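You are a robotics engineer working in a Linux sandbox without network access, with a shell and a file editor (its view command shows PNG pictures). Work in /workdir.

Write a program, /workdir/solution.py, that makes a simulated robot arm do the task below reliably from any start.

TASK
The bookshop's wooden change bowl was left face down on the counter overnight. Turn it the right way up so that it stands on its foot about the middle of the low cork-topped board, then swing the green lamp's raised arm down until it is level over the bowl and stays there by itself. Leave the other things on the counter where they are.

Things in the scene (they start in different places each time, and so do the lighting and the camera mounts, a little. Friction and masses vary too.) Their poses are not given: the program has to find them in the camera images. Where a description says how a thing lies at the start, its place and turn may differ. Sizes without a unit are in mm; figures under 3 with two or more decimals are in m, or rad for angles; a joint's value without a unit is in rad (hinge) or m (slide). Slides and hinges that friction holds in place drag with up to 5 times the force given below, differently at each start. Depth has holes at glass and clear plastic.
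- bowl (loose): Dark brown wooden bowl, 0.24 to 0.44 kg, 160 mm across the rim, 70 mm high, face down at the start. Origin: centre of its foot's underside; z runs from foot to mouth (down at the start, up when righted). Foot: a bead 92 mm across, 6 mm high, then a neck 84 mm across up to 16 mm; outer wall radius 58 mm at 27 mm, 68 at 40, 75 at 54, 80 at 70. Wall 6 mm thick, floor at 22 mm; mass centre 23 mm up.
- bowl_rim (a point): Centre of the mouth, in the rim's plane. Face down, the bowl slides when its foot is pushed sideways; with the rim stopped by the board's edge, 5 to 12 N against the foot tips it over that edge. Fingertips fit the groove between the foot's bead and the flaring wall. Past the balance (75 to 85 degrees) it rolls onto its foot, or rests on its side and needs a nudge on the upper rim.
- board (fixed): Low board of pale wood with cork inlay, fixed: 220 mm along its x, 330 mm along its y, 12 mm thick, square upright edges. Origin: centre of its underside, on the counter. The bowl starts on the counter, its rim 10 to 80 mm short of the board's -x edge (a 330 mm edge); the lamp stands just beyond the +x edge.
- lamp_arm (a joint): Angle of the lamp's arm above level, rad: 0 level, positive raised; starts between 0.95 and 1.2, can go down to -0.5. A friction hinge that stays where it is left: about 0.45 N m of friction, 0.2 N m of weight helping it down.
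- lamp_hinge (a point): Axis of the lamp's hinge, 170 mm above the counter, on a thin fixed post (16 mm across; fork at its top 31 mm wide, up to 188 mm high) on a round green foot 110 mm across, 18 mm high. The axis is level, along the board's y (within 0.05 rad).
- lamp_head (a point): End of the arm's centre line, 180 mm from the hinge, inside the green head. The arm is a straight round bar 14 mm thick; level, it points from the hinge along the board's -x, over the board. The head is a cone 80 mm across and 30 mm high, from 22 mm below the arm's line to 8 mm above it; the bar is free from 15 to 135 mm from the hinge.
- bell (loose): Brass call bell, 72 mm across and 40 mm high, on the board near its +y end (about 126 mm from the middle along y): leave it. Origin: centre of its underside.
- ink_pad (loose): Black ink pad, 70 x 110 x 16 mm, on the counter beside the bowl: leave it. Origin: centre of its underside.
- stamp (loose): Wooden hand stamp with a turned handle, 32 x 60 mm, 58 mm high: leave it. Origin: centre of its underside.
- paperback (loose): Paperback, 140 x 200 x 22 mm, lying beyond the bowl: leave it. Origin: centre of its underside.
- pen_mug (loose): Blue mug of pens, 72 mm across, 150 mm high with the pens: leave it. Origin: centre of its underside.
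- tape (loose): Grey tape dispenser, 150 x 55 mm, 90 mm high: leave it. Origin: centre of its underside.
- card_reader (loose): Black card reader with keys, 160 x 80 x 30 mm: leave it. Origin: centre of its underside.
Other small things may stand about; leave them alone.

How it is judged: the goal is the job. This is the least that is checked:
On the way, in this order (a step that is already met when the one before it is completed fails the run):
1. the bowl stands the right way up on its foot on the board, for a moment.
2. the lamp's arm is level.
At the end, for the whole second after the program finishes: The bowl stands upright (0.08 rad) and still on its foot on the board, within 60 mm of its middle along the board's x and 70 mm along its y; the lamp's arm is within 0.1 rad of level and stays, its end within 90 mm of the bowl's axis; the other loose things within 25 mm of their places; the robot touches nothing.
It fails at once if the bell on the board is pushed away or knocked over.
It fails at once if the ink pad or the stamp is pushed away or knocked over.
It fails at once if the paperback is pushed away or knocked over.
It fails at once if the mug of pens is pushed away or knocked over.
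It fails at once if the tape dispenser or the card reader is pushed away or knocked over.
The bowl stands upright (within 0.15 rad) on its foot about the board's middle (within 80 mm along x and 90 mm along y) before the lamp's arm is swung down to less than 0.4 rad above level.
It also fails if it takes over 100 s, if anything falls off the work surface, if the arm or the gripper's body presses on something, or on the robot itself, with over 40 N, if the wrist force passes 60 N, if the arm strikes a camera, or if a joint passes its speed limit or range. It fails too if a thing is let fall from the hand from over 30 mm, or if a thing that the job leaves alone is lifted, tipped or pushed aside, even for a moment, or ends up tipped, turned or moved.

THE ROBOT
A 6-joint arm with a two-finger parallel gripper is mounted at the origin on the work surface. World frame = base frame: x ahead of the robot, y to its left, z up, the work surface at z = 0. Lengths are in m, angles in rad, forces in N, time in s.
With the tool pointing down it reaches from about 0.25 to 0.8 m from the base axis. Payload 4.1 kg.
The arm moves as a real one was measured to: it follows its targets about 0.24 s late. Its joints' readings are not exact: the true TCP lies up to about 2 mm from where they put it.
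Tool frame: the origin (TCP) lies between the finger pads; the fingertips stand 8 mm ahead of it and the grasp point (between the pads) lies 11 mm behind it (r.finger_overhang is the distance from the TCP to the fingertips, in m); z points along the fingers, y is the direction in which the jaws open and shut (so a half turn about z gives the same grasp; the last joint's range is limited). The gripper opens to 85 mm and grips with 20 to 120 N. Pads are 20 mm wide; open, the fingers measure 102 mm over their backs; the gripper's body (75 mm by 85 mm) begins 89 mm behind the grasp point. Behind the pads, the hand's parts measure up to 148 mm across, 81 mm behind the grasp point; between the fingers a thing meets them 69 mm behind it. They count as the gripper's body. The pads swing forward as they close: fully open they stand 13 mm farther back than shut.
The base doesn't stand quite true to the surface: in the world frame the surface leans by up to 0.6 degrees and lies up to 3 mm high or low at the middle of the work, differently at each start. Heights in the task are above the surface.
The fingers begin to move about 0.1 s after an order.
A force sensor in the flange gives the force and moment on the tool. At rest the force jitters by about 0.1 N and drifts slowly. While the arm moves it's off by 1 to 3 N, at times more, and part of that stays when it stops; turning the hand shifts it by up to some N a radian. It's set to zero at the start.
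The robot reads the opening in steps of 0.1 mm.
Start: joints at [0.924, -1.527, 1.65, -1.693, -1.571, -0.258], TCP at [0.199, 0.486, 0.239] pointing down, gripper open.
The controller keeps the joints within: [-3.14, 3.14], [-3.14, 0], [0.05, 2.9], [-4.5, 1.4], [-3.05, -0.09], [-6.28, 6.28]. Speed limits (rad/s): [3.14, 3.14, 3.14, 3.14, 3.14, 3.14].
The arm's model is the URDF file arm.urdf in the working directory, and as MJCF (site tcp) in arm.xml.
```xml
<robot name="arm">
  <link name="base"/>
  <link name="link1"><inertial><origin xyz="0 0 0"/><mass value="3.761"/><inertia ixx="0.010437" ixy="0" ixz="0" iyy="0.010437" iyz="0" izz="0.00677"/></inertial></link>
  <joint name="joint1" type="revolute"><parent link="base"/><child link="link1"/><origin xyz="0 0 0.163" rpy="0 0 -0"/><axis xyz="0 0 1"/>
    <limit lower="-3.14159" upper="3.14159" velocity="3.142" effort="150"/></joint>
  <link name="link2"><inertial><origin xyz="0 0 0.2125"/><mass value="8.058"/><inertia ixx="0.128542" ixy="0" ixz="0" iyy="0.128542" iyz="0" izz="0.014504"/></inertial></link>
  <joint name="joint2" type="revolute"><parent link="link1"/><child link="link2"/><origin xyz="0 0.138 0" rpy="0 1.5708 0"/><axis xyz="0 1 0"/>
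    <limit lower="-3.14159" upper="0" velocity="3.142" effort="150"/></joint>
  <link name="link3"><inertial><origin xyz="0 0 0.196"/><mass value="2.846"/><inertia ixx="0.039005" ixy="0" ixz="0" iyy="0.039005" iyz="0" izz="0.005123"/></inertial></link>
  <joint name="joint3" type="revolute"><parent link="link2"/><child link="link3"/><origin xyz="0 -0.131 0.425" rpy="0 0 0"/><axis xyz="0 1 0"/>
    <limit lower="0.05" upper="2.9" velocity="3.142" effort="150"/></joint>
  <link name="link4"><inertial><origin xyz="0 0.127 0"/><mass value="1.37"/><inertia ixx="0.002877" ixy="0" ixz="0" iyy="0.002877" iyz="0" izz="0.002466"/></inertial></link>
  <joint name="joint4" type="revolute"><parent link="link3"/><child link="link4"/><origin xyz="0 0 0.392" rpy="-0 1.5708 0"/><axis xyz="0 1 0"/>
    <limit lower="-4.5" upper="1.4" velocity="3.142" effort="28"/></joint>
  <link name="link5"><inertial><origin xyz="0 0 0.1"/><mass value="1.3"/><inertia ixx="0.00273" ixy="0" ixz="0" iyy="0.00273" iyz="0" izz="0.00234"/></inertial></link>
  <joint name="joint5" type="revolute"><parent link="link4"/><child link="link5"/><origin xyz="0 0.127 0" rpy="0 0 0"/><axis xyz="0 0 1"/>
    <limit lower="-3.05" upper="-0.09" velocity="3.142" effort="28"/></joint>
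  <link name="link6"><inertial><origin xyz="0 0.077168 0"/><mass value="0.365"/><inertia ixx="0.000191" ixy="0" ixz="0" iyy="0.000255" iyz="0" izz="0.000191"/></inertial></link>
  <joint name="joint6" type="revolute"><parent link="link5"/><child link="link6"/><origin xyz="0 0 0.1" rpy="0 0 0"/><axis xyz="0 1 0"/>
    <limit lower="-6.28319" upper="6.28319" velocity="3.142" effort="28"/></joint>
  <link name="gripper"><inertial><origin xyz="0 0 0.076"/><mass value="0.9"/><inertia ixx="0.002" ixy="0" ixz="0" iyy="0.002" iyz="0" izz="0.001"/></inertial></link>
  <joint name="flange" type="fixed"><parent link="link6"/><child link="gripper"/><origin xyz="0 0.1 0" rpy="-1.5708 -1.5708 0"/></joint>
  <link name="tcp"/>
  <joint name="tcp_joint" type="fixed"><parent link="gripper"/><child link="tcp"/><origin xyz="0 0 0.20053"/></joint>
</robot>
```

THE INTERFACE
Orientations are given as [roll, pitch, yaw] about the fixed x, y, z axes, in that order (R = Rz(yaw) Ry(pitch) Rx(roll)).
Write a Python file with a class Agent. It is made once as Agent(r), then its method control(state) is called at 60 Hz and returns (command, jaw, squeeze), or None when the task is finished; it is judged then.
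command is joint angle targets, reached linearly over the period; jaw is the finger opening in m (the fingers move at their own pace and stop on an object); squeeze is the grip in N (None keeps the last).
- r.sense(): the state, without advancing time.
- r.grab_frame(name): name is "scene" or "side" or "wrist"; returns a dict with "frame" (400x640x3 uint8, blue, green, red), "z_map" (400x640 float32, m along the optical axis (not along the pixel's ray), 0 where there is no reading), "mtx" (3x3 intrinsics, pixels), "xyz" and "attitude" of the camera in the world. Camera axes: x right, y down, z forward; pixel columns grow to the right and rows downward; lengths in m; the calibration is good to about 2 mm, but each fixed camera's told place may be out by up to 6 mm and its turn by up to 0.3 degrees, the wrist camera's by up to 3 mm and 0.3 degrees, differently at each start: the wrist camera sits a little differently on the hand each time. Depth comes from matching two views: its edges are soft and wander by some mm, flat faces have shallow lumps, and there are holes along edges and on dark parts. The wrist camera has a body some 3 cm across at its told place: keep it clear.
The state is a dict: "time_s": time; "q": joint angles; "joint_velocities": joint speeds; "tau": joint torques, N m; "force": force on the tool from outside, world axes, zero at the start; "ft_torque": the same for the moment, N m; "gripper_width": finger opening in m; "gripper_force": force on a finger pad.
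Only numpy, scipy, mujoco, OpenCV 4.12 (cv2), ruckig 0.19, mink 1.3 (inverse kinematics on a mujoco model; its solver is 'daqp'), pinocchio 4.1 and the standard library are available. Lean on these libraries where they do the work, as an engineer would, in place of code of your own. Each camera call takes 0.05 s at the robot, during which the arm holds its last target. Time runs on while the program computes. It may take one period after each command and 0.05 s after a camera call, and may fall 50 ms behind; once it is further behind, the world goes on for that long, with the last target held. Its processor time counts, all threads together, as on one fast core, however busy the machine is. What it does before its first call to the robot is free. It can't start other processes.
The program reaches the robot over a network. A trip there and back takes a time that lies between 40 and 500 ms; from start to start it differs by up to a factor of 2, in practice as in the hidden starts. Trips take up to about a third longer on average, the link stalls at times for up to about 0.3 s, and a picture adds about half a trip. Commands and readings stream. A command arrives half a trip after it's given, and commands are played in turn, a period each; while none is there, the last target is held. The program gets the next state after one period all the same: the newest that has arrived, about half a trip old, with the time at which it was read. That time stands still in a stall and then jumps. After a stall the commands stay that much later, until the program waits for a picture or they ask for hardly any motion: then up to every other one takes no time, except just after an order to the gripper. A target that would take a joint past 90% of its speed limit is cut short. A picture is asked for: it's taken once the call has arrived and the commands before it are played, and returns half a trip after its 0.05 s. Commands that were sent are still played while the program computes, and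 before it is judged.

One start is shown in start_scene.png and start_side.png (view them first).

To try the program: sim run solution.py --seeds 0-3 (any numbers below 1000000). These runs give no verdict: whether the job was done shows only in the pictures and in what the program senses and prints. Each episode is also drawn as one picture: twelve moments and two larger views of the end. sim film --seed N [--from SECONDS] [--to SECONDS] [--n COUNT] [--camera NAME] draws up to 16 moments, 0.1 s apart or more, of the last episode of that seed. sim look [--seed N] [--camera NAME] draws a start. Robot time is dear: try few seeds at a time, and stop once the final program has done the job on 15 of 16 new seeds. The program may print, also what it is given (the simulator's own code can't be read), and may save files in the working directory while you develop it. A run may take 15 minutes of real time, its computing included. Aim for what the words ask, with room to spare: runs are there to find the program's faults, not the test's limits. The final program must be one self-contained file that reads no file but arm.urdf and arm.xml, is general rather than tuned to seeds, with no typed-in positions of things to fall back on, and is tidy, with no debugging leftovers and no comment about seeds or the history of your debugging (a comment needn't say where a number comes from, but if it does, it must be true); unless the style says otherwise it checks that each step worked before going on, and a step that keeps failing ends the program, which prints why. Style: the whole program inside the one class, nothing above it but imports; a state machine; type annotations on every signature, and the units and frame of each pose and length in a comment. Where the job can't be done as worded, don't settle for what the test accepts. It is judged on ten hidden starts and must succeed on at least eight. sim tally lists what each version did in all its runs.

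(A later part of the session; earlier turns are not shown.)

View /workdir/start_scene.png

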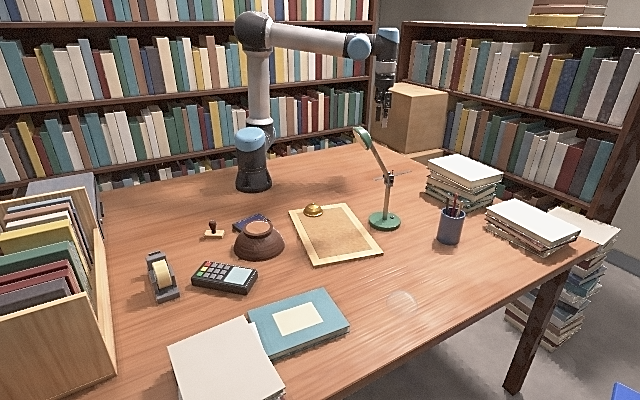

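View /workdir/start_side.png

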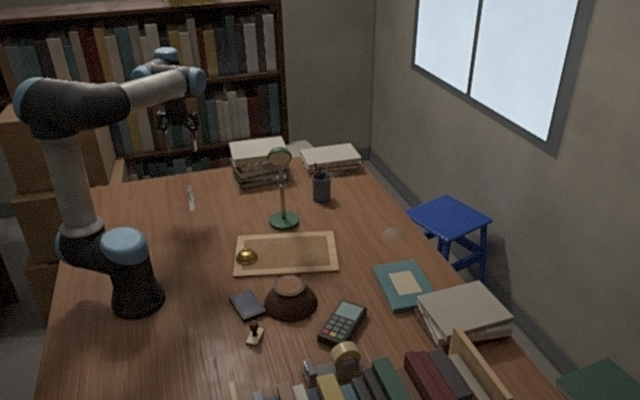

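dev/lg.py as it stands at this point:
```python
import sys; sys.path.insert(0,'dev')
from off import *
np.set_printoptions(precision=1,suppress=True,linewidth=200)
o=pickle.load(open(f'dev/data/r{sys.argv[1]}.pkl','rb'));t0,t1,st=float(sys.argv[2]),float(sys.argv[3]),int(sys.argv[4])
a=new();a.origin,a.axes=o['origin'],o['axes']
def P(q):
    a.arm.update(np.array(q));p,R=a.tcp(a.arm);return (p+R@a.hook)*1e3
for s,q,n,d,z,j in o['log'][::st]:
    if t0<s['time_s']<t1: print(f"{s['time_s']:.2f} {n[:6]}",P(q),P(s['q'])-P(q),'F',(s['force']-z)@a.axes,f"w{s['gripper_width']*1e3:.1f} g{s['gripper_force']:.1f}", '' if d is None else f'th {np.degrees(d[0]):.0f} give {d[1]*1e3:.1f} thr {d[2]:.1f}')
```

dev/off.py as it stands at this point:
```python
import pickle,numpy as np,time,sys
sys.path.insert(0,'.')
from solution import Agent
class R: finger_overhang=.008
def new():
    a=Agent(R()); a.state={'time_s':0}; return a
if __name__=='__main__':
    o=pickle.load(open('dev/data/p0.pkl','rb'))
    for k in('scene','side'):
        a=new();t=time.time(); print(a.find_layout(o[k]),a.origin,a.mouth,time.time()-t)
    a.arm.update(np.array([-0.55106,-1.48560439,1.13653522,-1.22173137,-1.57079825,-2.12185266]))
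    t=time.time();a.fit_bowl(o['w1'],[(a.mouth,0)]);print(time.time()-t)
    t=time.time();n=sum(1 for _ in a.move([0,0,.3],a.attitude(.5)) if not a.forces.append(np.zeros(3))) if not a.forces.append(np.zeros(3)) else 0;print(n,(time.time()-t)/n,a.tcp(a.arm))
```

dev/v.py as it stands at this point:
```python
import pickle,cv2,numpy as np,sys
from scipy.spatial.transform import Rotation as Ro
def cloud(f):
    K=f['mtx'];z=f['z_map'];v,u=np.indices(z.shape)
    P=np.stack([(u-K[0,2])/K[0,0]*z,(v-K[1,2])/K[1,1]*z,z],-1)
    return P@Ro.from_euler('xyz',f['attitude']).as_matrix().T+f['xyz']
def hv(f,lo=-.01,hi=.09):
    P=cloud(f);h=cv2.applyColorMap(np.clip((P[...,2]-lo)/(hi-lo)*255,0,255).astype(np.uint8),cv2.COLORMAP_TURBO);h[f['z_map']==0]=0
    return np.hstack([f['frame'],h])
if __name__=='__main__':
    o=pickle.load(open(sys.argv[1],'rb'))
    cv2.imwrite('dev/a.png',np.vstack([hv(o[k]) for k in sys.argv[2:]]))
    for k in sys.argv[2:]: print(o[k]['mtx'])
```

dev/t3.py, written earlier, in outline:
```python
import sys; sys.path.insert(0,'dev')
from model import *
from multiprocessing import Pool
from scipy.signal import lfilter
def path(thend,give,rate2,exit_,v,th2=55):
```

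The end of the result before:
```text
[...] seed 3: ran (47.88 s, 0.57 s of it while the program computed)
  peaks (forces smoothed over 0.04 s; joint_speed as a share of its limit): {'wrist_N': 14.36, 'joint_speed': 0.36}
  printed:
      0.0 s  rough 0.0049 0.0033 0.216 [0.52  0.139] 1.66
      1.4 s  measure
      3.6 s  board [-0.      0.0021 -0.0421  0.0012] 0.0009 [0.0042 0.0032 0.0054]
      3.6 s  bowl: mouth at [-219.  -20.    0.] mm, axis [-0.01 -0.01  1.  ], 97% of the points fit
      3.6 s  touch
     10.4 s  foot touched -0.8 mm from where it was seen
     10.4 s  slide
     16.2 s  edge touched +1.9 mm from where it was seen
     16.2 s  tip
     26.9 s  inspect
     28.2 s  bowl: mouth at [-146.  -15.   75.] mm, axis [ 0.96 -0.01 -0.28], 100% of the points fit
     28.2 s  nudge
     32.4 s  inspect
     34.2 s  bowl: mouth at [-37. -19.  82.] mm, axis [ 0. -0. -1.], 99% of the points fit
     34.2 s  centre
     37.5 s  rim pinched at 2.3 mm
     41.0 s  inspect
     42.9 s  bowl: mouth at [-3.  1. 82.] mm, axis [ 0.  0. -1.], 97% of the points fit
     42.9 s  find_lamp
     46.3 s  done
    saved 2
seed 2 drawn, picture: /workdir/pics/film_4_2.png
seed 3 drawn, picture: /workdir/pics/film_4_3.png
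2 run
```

```bash
cd /workdir; python3 dev/lg.py 3 11 30 15;  python3 dev/lg.py 2 16 27 20; python3 dev/lg.py 3 33 46 12| grep -v inspec; python3 - <<'E'
import sys; sys.path.insert(0,'dev')
from off import *
from v import hv
import cv2
ims=[]
for r in(2,3):
    o=pickle.load(open(f'dev/data/r{r}.pkl','rb'));a=new();a.origin,a.axes=o['origin'],o['axes']
    f=o['frames'][-1];P=a.cloud(f,.012)*1e3;P=P[(abs(P[:,1])<90)&(P[:,0]<290)]
    im=np.full((800,1000,3),255,np.uint8)
    for g in range(-100,400,20): cv2.line(im,(g*2,0),(g*2,799),(255,220,200));cv2.line(im,(0,790-g*2),(999,790-g*2),(255,220,200))
    cv2.line(im,(800,0),(800,799),(0,0,255))
    for p in P: cv2.circle(im,(int(p[0]*2),int(790-p[2]*2)),0,(0,0,0));cv2.circle(im,(int(800+p[1]*2),int(790-p[2]*2)),0,(0,0,0))
    ims.append(np.hstack([im,np.vstack([f['frame'],o['frames'][1]['frame']])]))
cv2.imwrite('dev/a.png',np.vstack(ims))
E
```

View /workdir/dev/a.png

```text
11.07 slide [-289.8   43.5   77.5] [ 7.5 -6.   9.2] F [-0.3  0.6  0. ] w40.0 g0.0 
11.32 slide [-289.8   43.5   62.4] [ 1.  -0.9 20.3] F [-0.   0.4  0.4] w40.0 g0.0 
11.57 slide [-289.6   43.3   60.8] [-0.1 -0.   9.2] F [-0.1  0.2 -0.5] w40.0 g0.0 
11.80 slide [-283.5   40.4   60.8] [-6.2  3.   1.8] F [0.  0.2 0.2] w40.0 g0.0 
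12.07 slide [-274.5   36.1   60.8] [-12.2   5.9   0.2] F [-0.5 -0.1 -0.3] w40.0 g0.0 
12.32 slide [-265.5   31.7   60.8] [-13.7   6.6   0. ] F [-0.5  0.2 -0.3] w40.0 g0.0 
12.57 slide [-256.5   27.4   60.8] [-14.    6.7   0. ] F [-1.2  0.4 -0.7] w40.0 g0.3 
12.81 slide [-247.5   23.1   60.8] [-14.3   6.9  -0. ] F [-0.8  0.8  0.1] w40.0 g0.3 
13.07 slide [-238.7   18.8   60.8] [-13.9   6.6  -0. ] F [-0.9  0.3 -0.6] w40.0 g0.3 
13.32 slide [-235.3   17.1   60.8] [-8.4  4.  -0. ] F [-0.5  0.3 -0.2] w40.0 g0.3 
13.57 slide [-236.4   17.7   60.8] [-0.9  0.4  0. ] F [-0.6  0.9 -0.3] w40.0 g0.3 
13.81 slide [-238.    18.4   60.8] [ 1.9 -1.   0. ] F [-0.6  0.4 -0.2] w40.0 g0.2 
14.07 slide [-238.5   15.9   60.8] [ 1.2  2.2 -0. ] F [-0.1 -0.1 -0.6] w40.0 g0.0 
14.32 slide [-240.9    5.6   60.8] [ 2.9 11.9 -0. ] F [ 0.8  0.3 -0.4] w40.0 g0.0 
14.57 slide [-242.5   -1.2   60.8] [ 2.4 11.9  0.1] F [0.4 0.8 0.1] w40.0 g0.0 
14.82 slide [-242.5   -1.4   60.8] [ 0.5  3.5 -0. ] F [-0.5 -0.3 -0.6] w40.0 g0.0 
15.07 slide [-242.5   -1.4   60.8] [ 0.1  0.5 -0. ] F [ 0.  -0.2 -0.1] w40.0 g0.0 
15.31 slide [-242.5   -1.4   60.8] [ 0.   0.1 -0. ] F [-0.1 -0.3 -0.3] w40.0 g0.0 
15.57 slide [-242.    -1.4   60.8] [-0.5 -0.   0. ] F [ 0.1  0.2 -0. ] w40.0 g0.0 
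15.82 slide [-241.    -1.4   60.8] [-1.3  0.   0. ] F [0.1 0.  0.1] w40.0 g0.0 
16.07 slide [-240.    -1.4   60.8] [-1.5  0.  -0. ] F [-0.   0.   0.2] w40.0 g0.0 
16.32 slide [-239.    -1.4   60.8] [-1.6 -0.  -0. ] F [-1.  -0.2  0.1] w40.0 g0.3 
16.57 slide [-238.    -1.4   60.8] [-1.6 -0.  -0. ] F [-1.1 -0.5  0.1] w40.0 g0.3 
16.79 slide [-237.    -1.4   60.8] [-1.7 -0.  -0. ] F [-1.3 -0.4 -0.2] w40.0 g0.3 
17.07 slide [-236.    -1.4   60.8] [-1.7 -0.  -0. ] F [-1.  -0.4 -0.4] w40.0 g0.3 
17.32 slide [-235.    -1.4   60.8] [-2. -0. -0.] F [-1.2 -0.3 -0.2] w40.0 g0.3 
17.57 slide [-234.    -1.4   60.8] [-2.1 -0.   0. ] F [-1.3 -0.5 -0.4] w40.0 g0.3 
17.82 slide [-233.    -1.4   60.8] [-2.1 -0.   0. ] F [-1.4 -0.6 -0.3] w40.0 g0.3 
18.07 slide [-232.    -1.4   60.8] [-2.1 -0.   0. ] F [-1.4 -0.5 -0. ] w40.0 g0.3 
18.32 slide [-231.    -1.4   60.8] [-2.1 -0.  -0. ] F [-1.1 -0.8 -0. ] w40.0 g0.3 
18.57 slide [-230.    -1.4   60.8] [-2.1 -0.   0. ] F [-0.9 -0.4 -0.1] w40.0 g0.3 
18.82 slide [-229.    -1.4   60.8] [-2.1 -0.   0. ] F [-1.  -0.6 -0. ] w40.0 g0.3 
18.97 slide [-228.    -1.4   60.8] [-2.5 -0.  -0. ] F [-0.8 -0.5 -0.1] w40.0 g0.3 
19.31 slide [-227.    -1.4   60.8] [-2.5 -0.1  0. ] F [-4.5 -0.6  0.6] w40.0 g2.1 
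19.57 tip_ov [-228.7   -1.4   62. ] [-0.3 -0.2 -1.2] F [-8.1 -0.6  2.1] w40.0 g3.9 th 1 give -0.0 thr 8.0
19.82 tip_ov [-227.    -1.4   65.6] [-2.  -0.3 -4.7] F [-7.8 -0.8  1.9] w40.0 g3.6 th 2 give 0.1 thr 8.8
20.07 tip_ov [-224.5   -1.4   69.8] [-4.4 -0.1 -7.8] F [-3.8 -0.6 -0.3] w40.0 g1.6 th 4 give 0.0 thr 3.5
20.32 tip_ov [-221.8   -1.4   74. ] [-5.6 -0.1 -8.8] F [-3.1 -0.6 -0.5] w40.0 g1.3 th 7 give -0.1 thr 2.4
20.57 tip_ov [-218.8   -1.4   78.2] [-6.3 -0.1 -9. ] F [-3.4 -0.6 -1. ] w40.0 g1.3 th 9 give -0.2 thr 2.4
20.82 tip_ov [-215.7   -1.4   82.3] [-6.8 -0.1 -8.9] F [-3.6 -0.3  0.2] w40.0 g1.6 th 11 give -0.3 thr 3.0
21.07 tip_ov [-212.5   -1.4   86.2] [-7.2 -0.1 -8.6] F [-3.7 -0.6  0.7] w40.0 g1.9 th 13 give -0.5 thr 3.3
21.31 tip_ov [-209.1   -1.4   90. ] [-7.7 -0.2 -8.5] F [-4.2 -0.6  1.1] w40.0 g2.1 th 15 give -0.6 thr 4.1
21.55 tip_ov [-205.6   -1.4   93.7] [-8.1 -0.2 -8.3] F [-5.2 -0.8  1.7] w40.0 g2.4 th 17 give -0.7 thr 5.1
21.82 tip_ov [-202.4   -1.4   97.4] [-7.8 -0.2 -7.8] F [-6.  -1.1  2.5] w40.0 g2.7 th 19 give -0.7 thr 6.0
22.07 tip_ov [-199.1   -1.4  100.8] [-7.6 -0.3 -7.5] F [-6.4 -1.2  3.4] w40.0 g2.9 th 22 give -0.7 thr 6.9
22.32 tip_ov [-195.7   -1.4  104.2] [-7.7 -0.2 -7.2] F [-5.3 -0.7  2.9] w40.0 g2.6 th 24 give -0.7 thr 6.0
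22.57 tip_ov [-192.2   -1.4  107.4] [-7.9 -0.2 -6.9] F [-5.1 -0.7  2.3] w40.0 g2.2 th 26 give -0.8 thr 5.1
22.81 tip_ov [-188.6   -1.4  110.4] [-8.2 -0.2 -6.7] F [-4.2 -0.7  2.3] w40.0 g2.0 th 28 give -0.9 thr 4.7
23.07 tip_ov [-184.8   -1.4  113.2] [-8.4 -0.2 -6.2] F [-3.9 -0.4  2.4] w40.0 g2.0 th 30 give -1.0 thr 4.5
23.32 tip_ov [-181.    -1.4  115.9] [-8.6 -0.2 -5.9] F [-4.1 -0.5  2.9] w40.0 g2.0 th 32 give -1.0 thr 4.7
23.57 tip_ov [-177.1   -1.4  118.5] [-8.7 -0.2 -5.6] F [-4.4 -0.9  3.5] w40.0 g2.1 th 34 give -1.0 thr 5.1
23.82 tip_ov [-173.1   -1.4  120.9] [-8.9 -0.2 -5.2] F [-4.3 -0.6  3.9] w40.0 g2.1 th 37 give -1.0 thr 5.5
24.07 tip_ov [-169.    -1.4  123.1] [-9.  -0.2 -4.9] F [-4.  -0.7  3.4] w40.0 g2.1 th 39 give -1.0 thr 4.9
24.32 tip_ov [-164.9   -1.4  125.2] [-9.2 -0.2 -4.5] F [-4.1 -0.6  3.6] w40.0 g2.0 th 41 give -1.0 thr 5.1
24.57 tip_ov [-160.7   -1.4  127.1] [-9.3 -0.2 -4.1] F [-3.8 -0.9  4.1] w40.0 g2.0 th 43 give -1.0 thr 5.2
24.82 tip_ov [-156.5   -1.4  128.8] [-9.4 -0.2 -3.7] F [-3.1 -0.4  3.9] w40.0 g1.9 th 45 give -1.0 thr 4.8
25.06 tip_ov [-152.2   -1.4  130.3] [-9.6 -0.2 -3.4] F [-3.  -0.5  3.8] w40.0 g1.9 th 47 give -1.0 thr 4.5
25.32 tip_ov [-147.9   -1.4  131.7] [-9.5 -0.2 -2.9] F [-2.9 -0.4  3.4] w40.0 g1.8 th 49 give -1.0 thr 4.3
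25.57 tip_ov [-143.6   -1.4  132.9] [-9.5 -0.2 -2.5] F [-2.6 -0.6  4.8] w40.0 g1.8 th 52 give -1.0 thr 5.2
25.82 tip_ov [-139.3   -1.4  133.8] [-9.5 -0.2 -2.1] F [-2.2 -0.8  4.2] w40.0 g1.8 th 54 give -1.0 thr 4.8
26.07 tip_ov [-135.    -1.4  134.6] [-9.5 -0.2 -1.7] F [-2.1 -0.8  4.7] w40.0 g1.7 th 56 give -1.0 thr 5.0
26.32 tip_ov [-130.7   -1.4  135.2] [-9.5 -0.2 -1.3] F [-2.1 -0.4  4.1] w40.0 g1.7 th 58 give -1.0 thr 4.4
26.57 tip_ov [-126.4   -1.4  135.7] [-9.4 -0.2 -0.9] F [-2.5 -0.5  4.2] w40.0 g1.6 th 60 give -1.0 thr 4.6
26.80 tip_ov [-122.2   -1.4  135.9] [-9.6 -0.2 -0.5] F [-1.6 -0.5  4.9] w40.0 g1.6 th 62 give -1.0 thr 5.1
27.05 tip_ov [-117.9   -1.4  135.9] [-9.6 -0.2 -0.1] F [-1.3 -0.7  4.4] w40.0 g1.5 th 65 give -1.0 thr 4.4
27.32 tip_ov [-113.6   -1.4  135.8] [-9.3 -0.2  0.3] F [-1.  -0.7  4.6] w40.0 g1.5 th 67 give -1.0 thr 4.5
27.56 tip_ov [-109.5   -1.4  135.4] [-9.3 -0.2  0.7] F [-1.4 -0.5  4.6] w40.0 g1.5 th 69 give -1.0 thr 4.7
27.81 tip_ov [-105.4   -1.4  134.9] [-9.1 -0.2  1.2] F [-1.1 -0.8  4.7] w40.0 g1.5 th 71 give -1.0 thr 4.7
28.07 tip_ov [-102.6   -1.4  134.5] [-7.5 -0.2  1.2] F [-0.6 -0.9  4.6] w40.0 g1.4 
28.32 tip_ov [-92.1  -1.4 134.5] [-14.   -0.2   0.7] F [-0.4 -0.6  4.5] w40.0 g1.3 
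28.57 tip_ov [-77.3  -1.4 134.5] [-24.6  -0.1   0.2] F [-1.2 -0.8  1.5] w40.0 g0.0 
28.80 tip_ov [-62.5  -1.4 134.5] [-29.8  -0.   -0. ] F [ 4.9 -1.7  1.8] w40.0 g0.0 
29.07 tip_ov [-53.5  -1.4 134.5] [-23.9  -0.1  -0. ] F [-1.3 -0.9  1.1] w40.0 g0.0 
29.32 tip_ov [-53.3  -1.4 137.3] [-9.9 -0.1 -2.7] F [-0.7 -0.5  0.9] w40.0 g0.0 
29.56 tip_ov [-53.3  -1.4 158. ] [ -2.   -0.  -23.3] F [-0.6 -0.4  1.8] w40.0 g0.0 
29.82 tip_ov [-53.3  -1.4 182.4] [ -0.3   0.  -39.9] F [-0.4 -0.2  0.3] w40.0 g0.0 
16.12 slide [-228.6  -19.6   59.7] [-2.1 -0.1  0. ] F [-5.1  0.1  0.9] w40.0 g2.8 
16.46 tip_ov [-229.2  -19.6   62.5] [-1.3 -0.1 -2.7] F [-5.6  0.5  1.3] w40.0 g3.2 th 1 give 0.0 thr 6.4
16.79 tip_ov [-226.1  -19.6   67.8] [-3.6  0.  -5.7] F [-2.2  0.5 -0.9] w40.0 g1.7 th 4 give -0.1 thr 1.9
17.12 tip_ov [-222.5  -19.6   73.4] [-4.5  0.  -6.5] F [-2.3 -0.1 -0.4] w40.0 g1.7 th 7 give -0.3 thr 1.8
17.46 tip_ov [-218.5  -19.6   78.9] [-4.9 -0.  -6.3] F [-2.9  0.4 -0.2] w40.0 g1.9 th 10 give -0.5 thr 2.3
17.79 tip_ov [-214.2  -19.6   84.2] [-5.3 -0.  -6.1] F [-2.9  0.2  0.7] w40.0 g2.2 th 13 give -0.6 thr 2.8
18.12 tip_ov [-209.7  -19.6   89.3] [-5.6 -0.1 -5.8] F [-4.   0.6  1.4] w40.0 g2.4 th 15 give -0.8 thr 3.8
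18.45 tip_ov [-205.1  -19.6   94.2] [-5.9 -0.1 -5.6] F [-4.   0.4  1.9] w40.0 g2.7 th 18 give -0.9 thr 4.5
18.78 tip_ov [-200.8  -19.6   98.9] [-5.7 -0.1 -5.3] F [-3.9  0.6  2.1] w40.0 g2.7 th 21 give -1.0 thr 4.3
19.12 tip_ov [-196.3  -19.6  103.4] [-5.7 -0.1 -5.1] F [-2.9  0.6  1.7] w40.0 g2.1 th 24 give -1.0 thr 3.3
19.46 tip_ov [-191.6  -19.6  107.6] [-5.7 -0.  -4.8] F [-2.2  0.4  0.9] w40.0 g1.6 th 27 give -1.0 thr 2.5
19.78 tip_ov [-186.7  -19.6  111.5] [-6.  -0.  -4.6] F [-2.4  0.   1. ] w40.0 g1.3 th 30 give -1.0 thr 2.1
20.12 tip_ov [-181.7  -19.6  115.2] [-6.  -0.  -4.2] F [-1.5  0.4  0.4] w40.0 g1.1 th 33 give -1.0 thr 1.1
20.46 tip_ov [-176.4  -19.6  118.5] [-6.2 -0.  -3.9] F [-1.1  0.1  0.2] w40.0 g0.9 th 35 give -1.0 thr 0.9
20.79 tip_ov [-171.1  -19.6  121.6] [-6.3  0.  -3.5] F [-1.1  0.3  0.1] w40.0 g0.8 th 38 give -1.0 thr 0.9
21.12 tip_ov [-165.6  -19.6  124.4] [-6.4  0.  -3.2] F [-0.3  0.2  0.5] w40.0 g0.6 th 41 give -1.0 thr 0.5
21.46 tip_ov [-160.   -19.6  126.8] [-6.5  0.  -2.9] F [-0.2  0.1  0.8] w40.0 g0.5 th 44 give -1.0 thr 0.7
21.78 tip_ov [-154.3  -19.6  129. ] [-6.7  0.  -2.6] F [-0.   0.1  0.5] w40.0 g0.4 th 47 give -1.0 thr 0.6
22.12 tip_ov [-148.6  -19.6  130.8] [-6.6  0.  -2.1] F [-0.5  0.2  0.2] w40.0 g0.3 th 50 give -1.0 thr 0.2
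22.45 tip_ov [-142.8  -19.6  132.3] [-6.8  0.  -1.8] F [0.1 0.6 0.9] w40.0 g0.3 th 53 give -1.0 thr 0.6
22.79 tip_ov [-137.1  -19.6  133.4] [-6.6  0.  -1.4] F [ 0.6 -0.   0.7] w40.0 g0.2 th 56 give -1.0 thr 0.6
23.12 tip_ov [-131.3  -19.6  134.2] [-6.7  0.  -1. ] F [0.6 0.  0.3] w40.0 g0.2 th 58 give -1.0 thr 0.3
23.45 tip_ov [-125.7  -19.6  134.7] [-6.6  0.  -0.7] F [ 0.9 -0.   0.2] w40.0 g0.1 th 61 give -1.0 thr 0.1
23.79 tip_ov [-120.   -19.6  134.8] [-6.5  0.  -0.2] F [1.1 0.  0.5] w40.0 g0.0 th 64 give -1.0 thr 0.5
24.12 tip_ov [-114.3  -19.6  134.6] [-6.5  0.   0.2] F [ 1.  -0.2  0.4] w40.0 g0.0 th 67 give -1.0 thr 0.5
24.44 tip_ov [-108.8  -19.6  134.1] [-6.5 -0.   0.6] F [1.1 0.2 1.2] w40.0 g0.2 th 70 give -1.0 thr 1.1
24.79 tip_ov [-104.4  -19.6  133.4] [-5.1 -0.   0.8] F [1.3 0.3 1.1] w40.0 g0.3 
25.12 tip_ov [-91.3 -19.6 133.4] [-13.3  -0.    0.2] F [ 1.7 -0.   0.8] w40.0 g0.3 
25.44 tip_ov [-71.6 -19.6 133.4] [-21.9  -0.   -0. ] F [ 1.8 -0.2  0.8] w40.0 g0.3 
25.79 tip_ov [-55.4 -19.6 133.4] [-18.4  -0.1   0. ] F [ 1.  -0.2  1.1] w40.0 g0.0 
26.12 tip_ov [-54.5 -19.6 137.9] [-3.5 -0.  -4.5] F [ 1.6 -0.1  0.5] w40.0 g0.0 
26.46 tip_ov [-54.5 -19.6 168.3] [ -0.2   0.1 -29.8] F [ 1.3 -0.5 -0.1] w40.0 g0.0 
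26.79 tip_ov [-54.5 -19.6 192.8] [ -0.1  -0.2 -27.7] F [ 0.9 -0.3 -0.1] w40.0 g0.0 
33.08 nudge [-182.7    5.4  132.6] [ 0.4 -0.3 38.5] F [-0.9 -0.1  1.7] w0.0 g0.0 
33.29 nudge [-178.1    5.2  132.6] [-4.8  0.1 12.2] F [-0.3 -0.4  0.4] w0.0 g0.0 
33.49 nudge [-168.3    4.6  132.6] [-13.7   0.7   2.7] F [-0.7 -0.3  1.3] w0.0 g0.0 
33.69 nudge [-158.4    4.1  132.6] [-18.5   1.    0.5] F [-1.1  0.1  1.1] w0.0 g0.0 
33.89 nudge [-148.4    3.5  132.6] [-19.8   1.1   0.1] F [-1.1  0.4  1.1] w0.0 g0.0 
34.09 nudge [-138.4    2.9  132.6] [-20.1   1.1   0. ] F [-0.5 -0.6  1.4] w0.0 g0.0 
34.29 nudge [-128.5    2.4  132.6] [-20.1   1.1   0. ] F [-1.1 -0.8  1.5] w-0.0 g0.1 
34.47 nudge [-118.5    1.8  132.6] [-21.4   1.1   0. ] F [-1.  -0.5  0.8] w-0.0 g0.0 
34.69 nudge [-108.6    1.3  132.6] [-20.4   1.1   0. ] F [-0.4 -0.3  0.4] w0.0 g0.0 
34.89 nudge [-98.7   0.7 132.6] [-22.4   1.2  -0. ] F [-1.2 -0.1  1.2] w0.0 g0.0 
35.08 nudge [-92.8   0.4 132.6] [-19.6   1.    0. ] F [-0.9 -0.1  0.8] w0.0 g0.0 
35.28 nudge [-92.4   0.4 132.6] [-10.2   0.5  -0. ] F [-1.3 -0.6  1.3] w0.0 g0.0 
35.48 nudge [-92.4   0.4 132.6] [-3.1  0.2  0. ] F [-0.7 -0.2  1. ] w0.0 g0.0 
35.69 nudge [-92.4   0.4 132.6] [-0.6  0.  -0. ] F [-0.8 -0.7  0.7] w0.0 g0.0 
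38.24 centre [-119.4   13.5  239.6] [0.2 0.4 2. ] F [-0.4 -0.6  1.2] w0.0 g0.0 
38.45 centre [-122.1    6.5  204.2] [ 2.8  7.3 37.1] F [-0.4 -0.6  1.5] w9.7 g0.0 
38.64 centre [-126.5   -5.3  144.5] [ 6.4 16.8 86.8] F [ 0.5 -0.4  2.3] w34.8 g0.0 
38.84 centre [-129.4  -13.7  102.1] [ 6.4 17.1 91.4] F [-0.6 -0.   1.1] w35.0 g0.0 
39.04 centre [-129.7  -14.6   97.4] [ 2.6  7.6 44.3] F [-1.2 -0.1  0.6] w35.0 g0.0 
39.24 centre [-127.2  -14.6   90.7] [-1.9  2.  18.4] F [-0.7 -0.2  0.2] w35.0 g0.0 
39.44 centre [-122.   -14.6   76.3] [-7.1  0.4 22.1] F [-0.5 -1.   1. ] w35.0 g0.0 
39.64 centre [-117.3  -14.6   63.3] [-9.  -0.  25.1] F [-0.9 -0.7  1.3] w35.0 g0.0 
39.83 centre [-116.1  -14.6   60. ] [-5.8 -0.1 15.7] F [-0.3 -0.7  0.9] w35.0 g0.0 
40.04 centre [-116.1  -14.6   60. ] [-1.7 -0.   4.7] F [-0.9  0.3  0.9] w35.0 g0.0 
40.23 centre [-116.1  -14.6   60. ] [-0.4  0.   1.1] F [-0.9 -0.5  1.2] w35.0 g0.0 
40.44 centre [-116.1  -14.6   60. ] [-0.1  0.   0.2] F [-0.7 -0.5  1.3] w35.0 g0.0 
40.62 centre [-116.1  -14.6   60. ] [-0.  0.  0.] F [-0.7 -0.5  1.1] w35.0 g0.0 
40.84 centre [-116.1  -14.6   60. ] [ 0.1 -0.   0. ] F [ 0.6 -0.6  2.9] w10.4 g0.7 
41.03 centre [-116.1  -14.6   60. ] [ 0.2 -0.5  0.5] F [ 0.9 -1.4 10.9] w3.9 g40.3 
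41.23 centre [-116.1  -14.6   60. ] [ 0.2 -0.5  0.5] F [ 1.  -1.5 10.9] w3.9 g40.3 
41.44 centre [-116.1  -14.6   61.3] [ 0.2 -0.5 -0.8] F [ 0.9 -1.3 11. ] w3.9 g40.3 
41.64 centre [-116.1  -14.6   63.8] [ 0.3 -0.4 -3.2] F [ 1.6 -1.1  8.7] w3.9 g39.9 
41.83 centre [-115.7  -14.4   64. ] [-0.1 -0.3 -2. ] F [ 0.5 -0.6  3.7] w3.8 g39.5 
42.03 centre [-109.6  -10.9   64. ] [-6.3 -3.7 -0.5] F [ 0.5 -0.3  1.7] w3.6 g39.4 
42.24 centre [-99.2  -5.1  64. ] [-15.3  -8.7   0. ] F [-1.9 -1.2  2.6] w3.6 g39.5 
42.43 centre [-91.3  -0.6  64. ] [-17.   -9.7   0.1] F [-1.9 -1.5  2.6] w3.6 g39.5 
42.64 centre [-90.2   0.   63.9] [-8.6 -5.   0.1] F [-2.2 -1.2  2.3] w3.6 g39.5 
42.84 centre [-90.2   0.   62.4] [-2.4 -1.5  1.7] F [-1.5 -0.9  2.8] w3.6 g39.5 
43.04 centre [-90.2   0.   60.2] [-0.6 -0.5  3.6] F [-2.  -0.8  3.4] w3.6 g39.8 
43.24 centre [-90.2   0.   60. ] [-0.2 -0.3  2.3] F [-2.5 -1.1  6.1] w3.6 g41.6 
43.44 centre [-90.2   0.   60. ] [-0.2 -0.5  1. ] F [-2.8 -2.  10.3] w3.6 g43.5 
43.64 centre [-90.2   0.   60. ] [-0.2 -0.7  0.8] F [-3.5 -2.2 12.5] w3.6 g44.0 
43.80 centre [-90.2   0.   60. ] [-0.3 -0.7  0.7] F [-3.4 -2.3 12.9] w3.6 g44.1 
44.04 centre [-90.2   0.   60. ] [-0.  -0.   0.1] F [-0.7 -0.3  1. ] w22.0 g0.0 
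44.23 centre [-90.2   0.   60. ] [-0. -0.  0.] F [-0.7 -0.6  0.6] w35.0 g0.0 
44.44 centre [-93.3   0.   68.5] [ 3.1  0.  -8.5] F [-0.9 -0.6  0.9] w35.0 g0.0 
44.64 centre [-102.5    0.    94. ] [ 12.3   0.  -33.9] F [-0.8 -0.7  0.7] w35.0 g0.0
```

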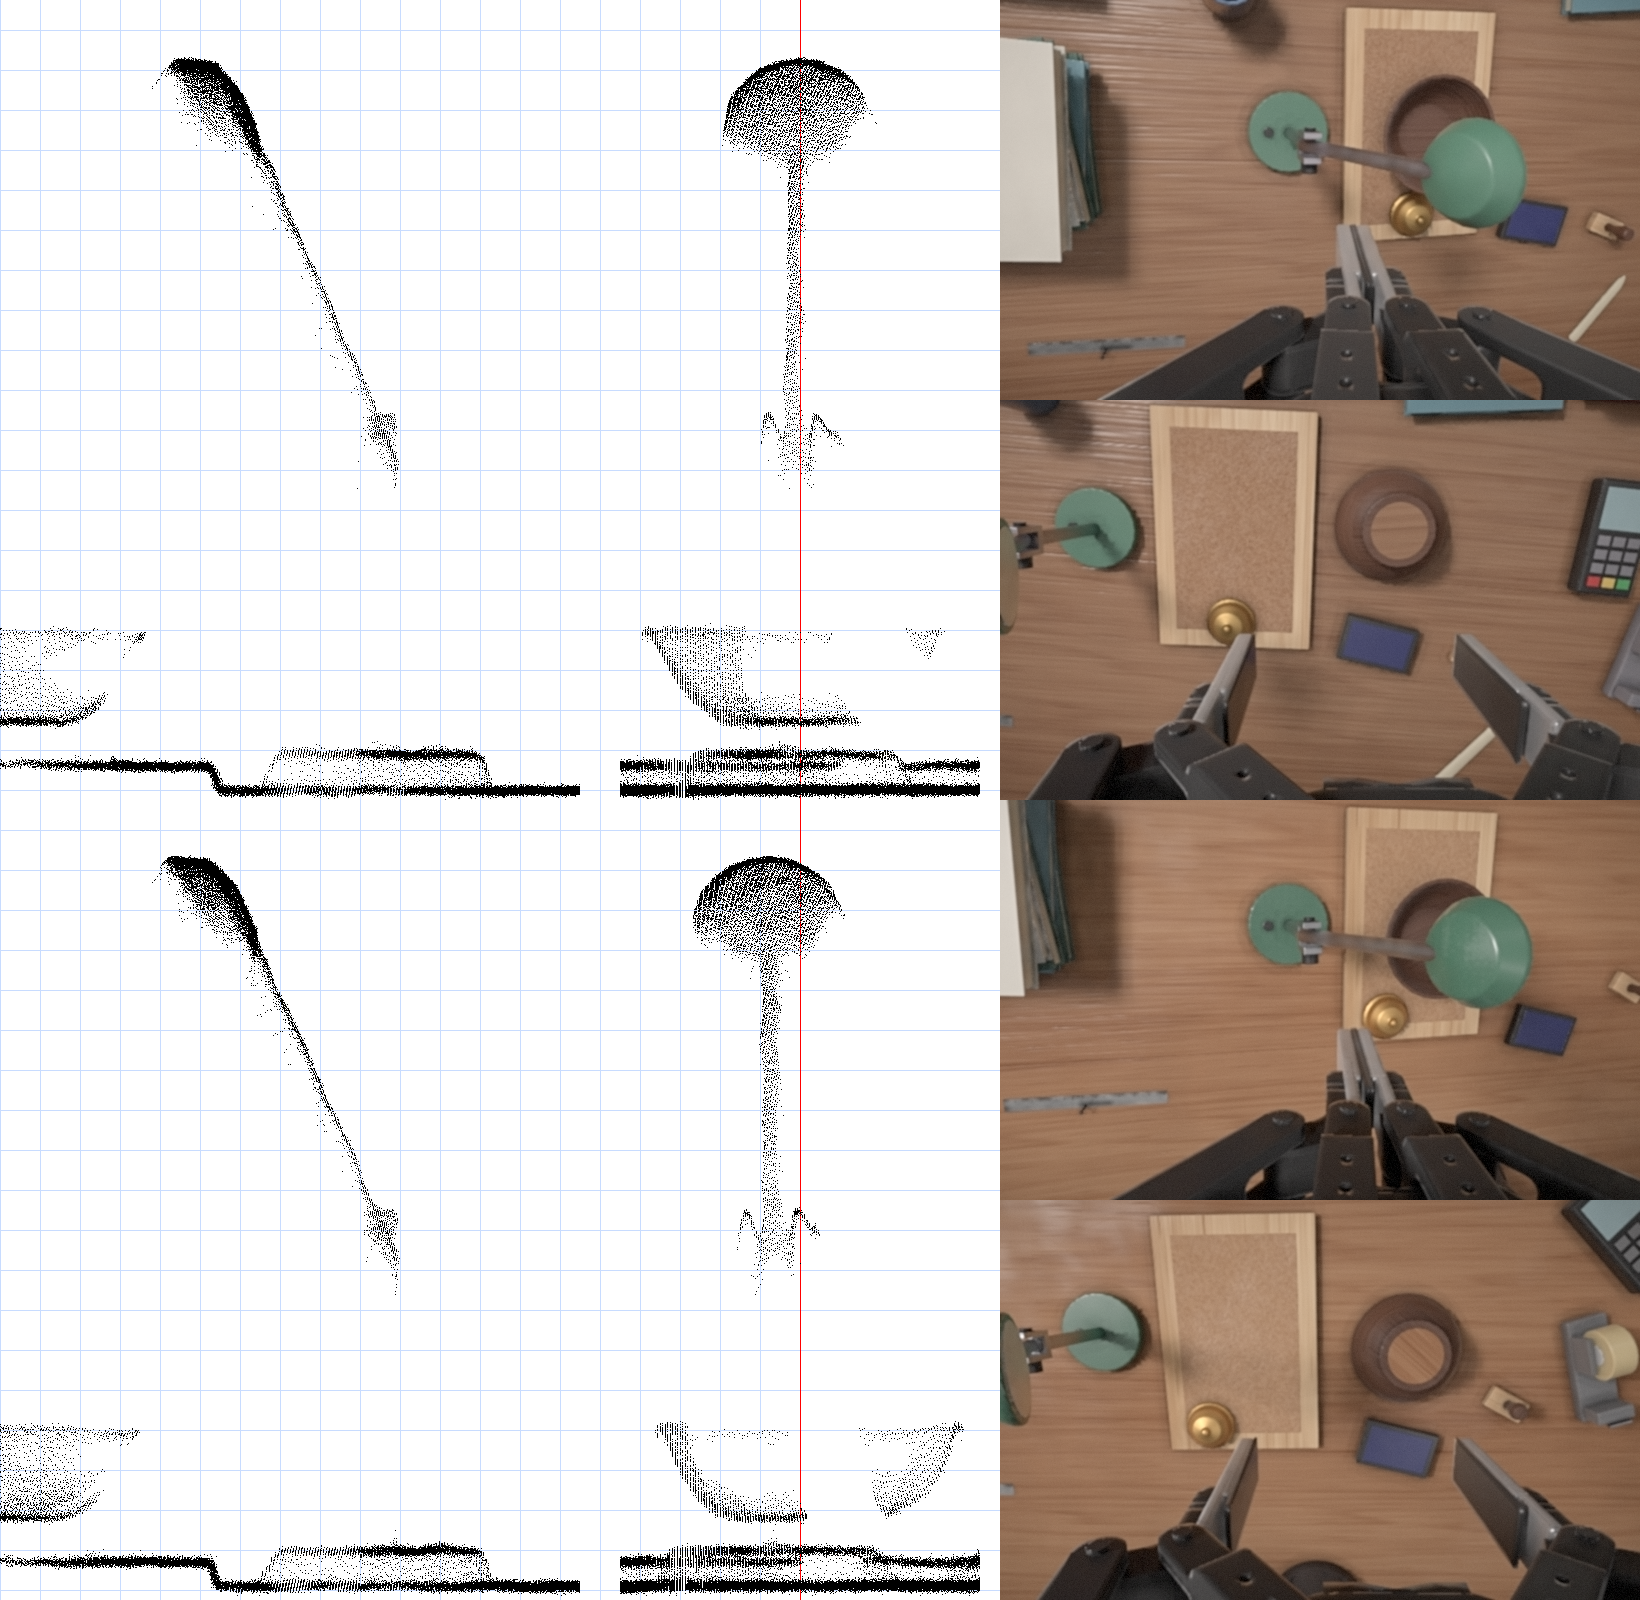

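```bash
cd /workdir; cat > dev/t4.py <<'E'
import sys; sys.path.insert(0,'dev')
from t3 import *
def job(a):
    cfg,i=a; g=np.random.default_rng(i)
    kw=dict(mass=g.uniform(.24,.44),mu_t=g.uniform(.2,.6),mu_b=g.uniform(.15,.9),mu_f=g.uniform(.6,1.1),ph=g.uniform(0,1),mode='T',k=8000,N=32)
    err=g.uniform(-1,1,3)*[.001,.005,.001]
    a,p,f,mx=sim(path(*cfg),err,**kw); return a,p[0]*1e3,p[1]*1e3,f
if __name__=='__main__':
    with Pool(4) as P:
      for cfg in [(72,-.001,9,[(50,0),(0,60)],.06),(72,0,9,[(50,0),(0,60)],.1),(72,0,9,[(45,25),(0,40)],.12),(72,0,9,[(45,15),(0,40)],.15),(66,0,9,[(50,15),(0,40)],.12),(66,0,9,[(50,25),(0,40)],.15),(76,0,9,[(35,35),(0,40)],.15),(62,0,9,[(55,15),(0,40)],.12)]:
        r=np.array(P.map(job,[(cfg,i) for i in range(28)])); print(cfg); print(r.T.round().astype(int))
E
python3 dev/t4.py
```

```text
(72, -0.001, 9, [(50, 0), (0, 60)], 0.06)
[[107 107 180 107 180 107 107 180 107 107 107 107 107 180 107 107 107 107 107 107 107 107 107 107 107 107 107 107]
 [ 37  36  94  35 109  38  38  92  38  37  37  37  37  89  37  37  35  36  37  38  37  38  36  35  37  30  36  37]
 [  3   1  -3   0 -12  12  -9   0  -1   1   2  -7   0 -11   2   6  -3 -24  13   1 -11   2  -2   3   0 -19   4 -31]
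 [  5  10  14  15  36  19  11  11  10  12   9  11  14  18   8  13   8  25   8   6   8  13  12  14  13   6  12  12]]
(72, 0, 9, [(50, 0), (0, 60)], 0.1)
[[107 107 180 180 180 107 107 180 107 107 107 107 107 180 107 107 107 107 107 107 107 107 107 107 107 107 107 107]
 [ 37  37  94  93 108  37  37  90  38  37  38  37  37  92  38  38  37  34  37  37  37  34  37  37  39  33  37  36]
 [ 11   1  -9   0 -12  14  -7   0  -1   2   2   4   2   9  -3  15  -5 -26  14   1  -9  15  -2 -26   0 -21   2   9]
 [  5  11   8   7  26   9   9  11  11  14  10   5   8   9  14   5  11   8   4   6   8   6  10   7   8   7   8   8]]
(72, 0, 9, [(45, 25), (0, 40)], 0.12)
[[107 107 180 180 180 107 107 180 180 107 180 173 107 180 180 107 107 176 107 107 107 180 107 107 107 107 107 107]
 [ 32  37  94  81 109  36  38  78  74  37  88  56  36  89  76  36  37  70  37  37  37  76  36  32  38  37  35  33]
 [  0   1  -9   0  -3   3 -12   1  -1   2   2 -26 -24   4   0   5  -5 -24  -2   1 -26  12  -2 -81  -4  -4  39 -65]
 [  5  10   8   5  25   8   6   7   7  12   9   5   8   9  12   6   9   6   3   6   8   6  10   7   7   6   8   8]]
(72, 0, 9, [(45, 15), (0, 40)], 0.15)
[[107 107 180 180 180 163 107 180 107 107 180 177 107 180 180 107 180 107 107 107 107 162 107 107 107 107 107 107]
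 [ 34  37  82  78 109  71  38  80  38  38  83  74  36  82  74  36  77  28  37  38  35  72  36  32  37  36  35  36]
 [  8   1  -3   0   8  11 -11   0  -1   2   2  13 -28   1  -3 -33  -5 -32   5   1 -32  -1  -2 -80  -6  -5  21 -28]
 [  5   8   8   5  25   8   6   7   7  12   9   5   8   9  12   5   9   7   3   5   8   6  10   7   7   6   8   9]]
(66, 0, 9, [(50, 15), (0, 40)], 0.12)
[[107 107 180 180 180 107 107 180 107 107 180 107 107 180 180 107 107 107 107 107 107 107 107 107 107 107 107 107]
 [ 36  38  81  93 105  37  37  81  38  38  94  35  37  88  77  38  34  38  37  37  37  36  37  35  36  37  37  34]
 [  2   1   0   0  13   0 -21   0  -1   2   2 -12 -29  12  -3  -2  -5  -2  32   1 -19  14  -2  -2   4 -11 -16 -63]
 [  4   5   8   5  15   8   6   4   5   8   7   5   7   9   6   5   6   4   3   3   4   6   4   7   7   4   8   8]]
(66, 0, 9, [(50, 25), (0, 40)], 0.15)
[[180 180 180 180 180 175 180 180 180 180 180 176 180 179 180 177 180 180 180 180 107 171 107 180 176 107 107 107]
 [ 83  78  93  94 107  74  77  93  74  71  94  70  82  82  81  80  77  71  77  74  36  75  37  89  72  36  34  28]
 [-52   1  -7   0 -12   0  -6   0  -1   7   2 -19 -16   0  -2  12  -5  -1  -9   1  -6  11  -2 -37   1  -7  54 -39]
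 [  4   5   8   5  15   8   6   5   5   8   5   5   7   9   6   5   5   4   5   3   4   6   4   7   7   4   8   8]]
(76, 0, 9, [(35, 35), (0, 40)], 0.15)
[[107 180 180 180 170 175 107 180 107 107 180 169 107 180 180 107 107 107 107 107 107 173 107 180 176 107 107 107]
 [ 35  76  82  84 104  67  38  79  38  38  82  69  35  82  73  37  37  36  37  38  37  77  35  88  72  33  38  37]
 [-41   1  -2   0  -1  -1  -4   0  -1   2   2 -12 -53   3  -3  -2  -5 -25  -9   1 -29  -3  -2 -44   2  -3  -4   9]
 [  6  13   8  15  34  10  11  11  12  17  11   5   8   9  19   5  14  10   6   7  11   6  14   7  11  10   8  11]]
(62, 0, 9, [(55, 15), (0, 40)], 0.12)
[[107 107 180 180 180 107 107 180 107 107 180 107 107 180 180 107 107 180 107 107 107 176 107 107 107 107 107 107]
 [ 32  38  93  95  96  37  38  95  38  37  95  30  37  87  75  38  34  71  37  38  35  67  37  37  37  34  35  36]
 [ 28   1  -4   0   5   8 -11   0  -1  11   2 -70 -29   0   9   1  -5   8   6   1  -9  24  -2  21 -24  -9  -4 -41]
 [  4   5   8   5   9   8   6   4   5   8   5   5   7   9   6   5   5   4   4   4   4   6   4   7   7   4   8   8]]
```

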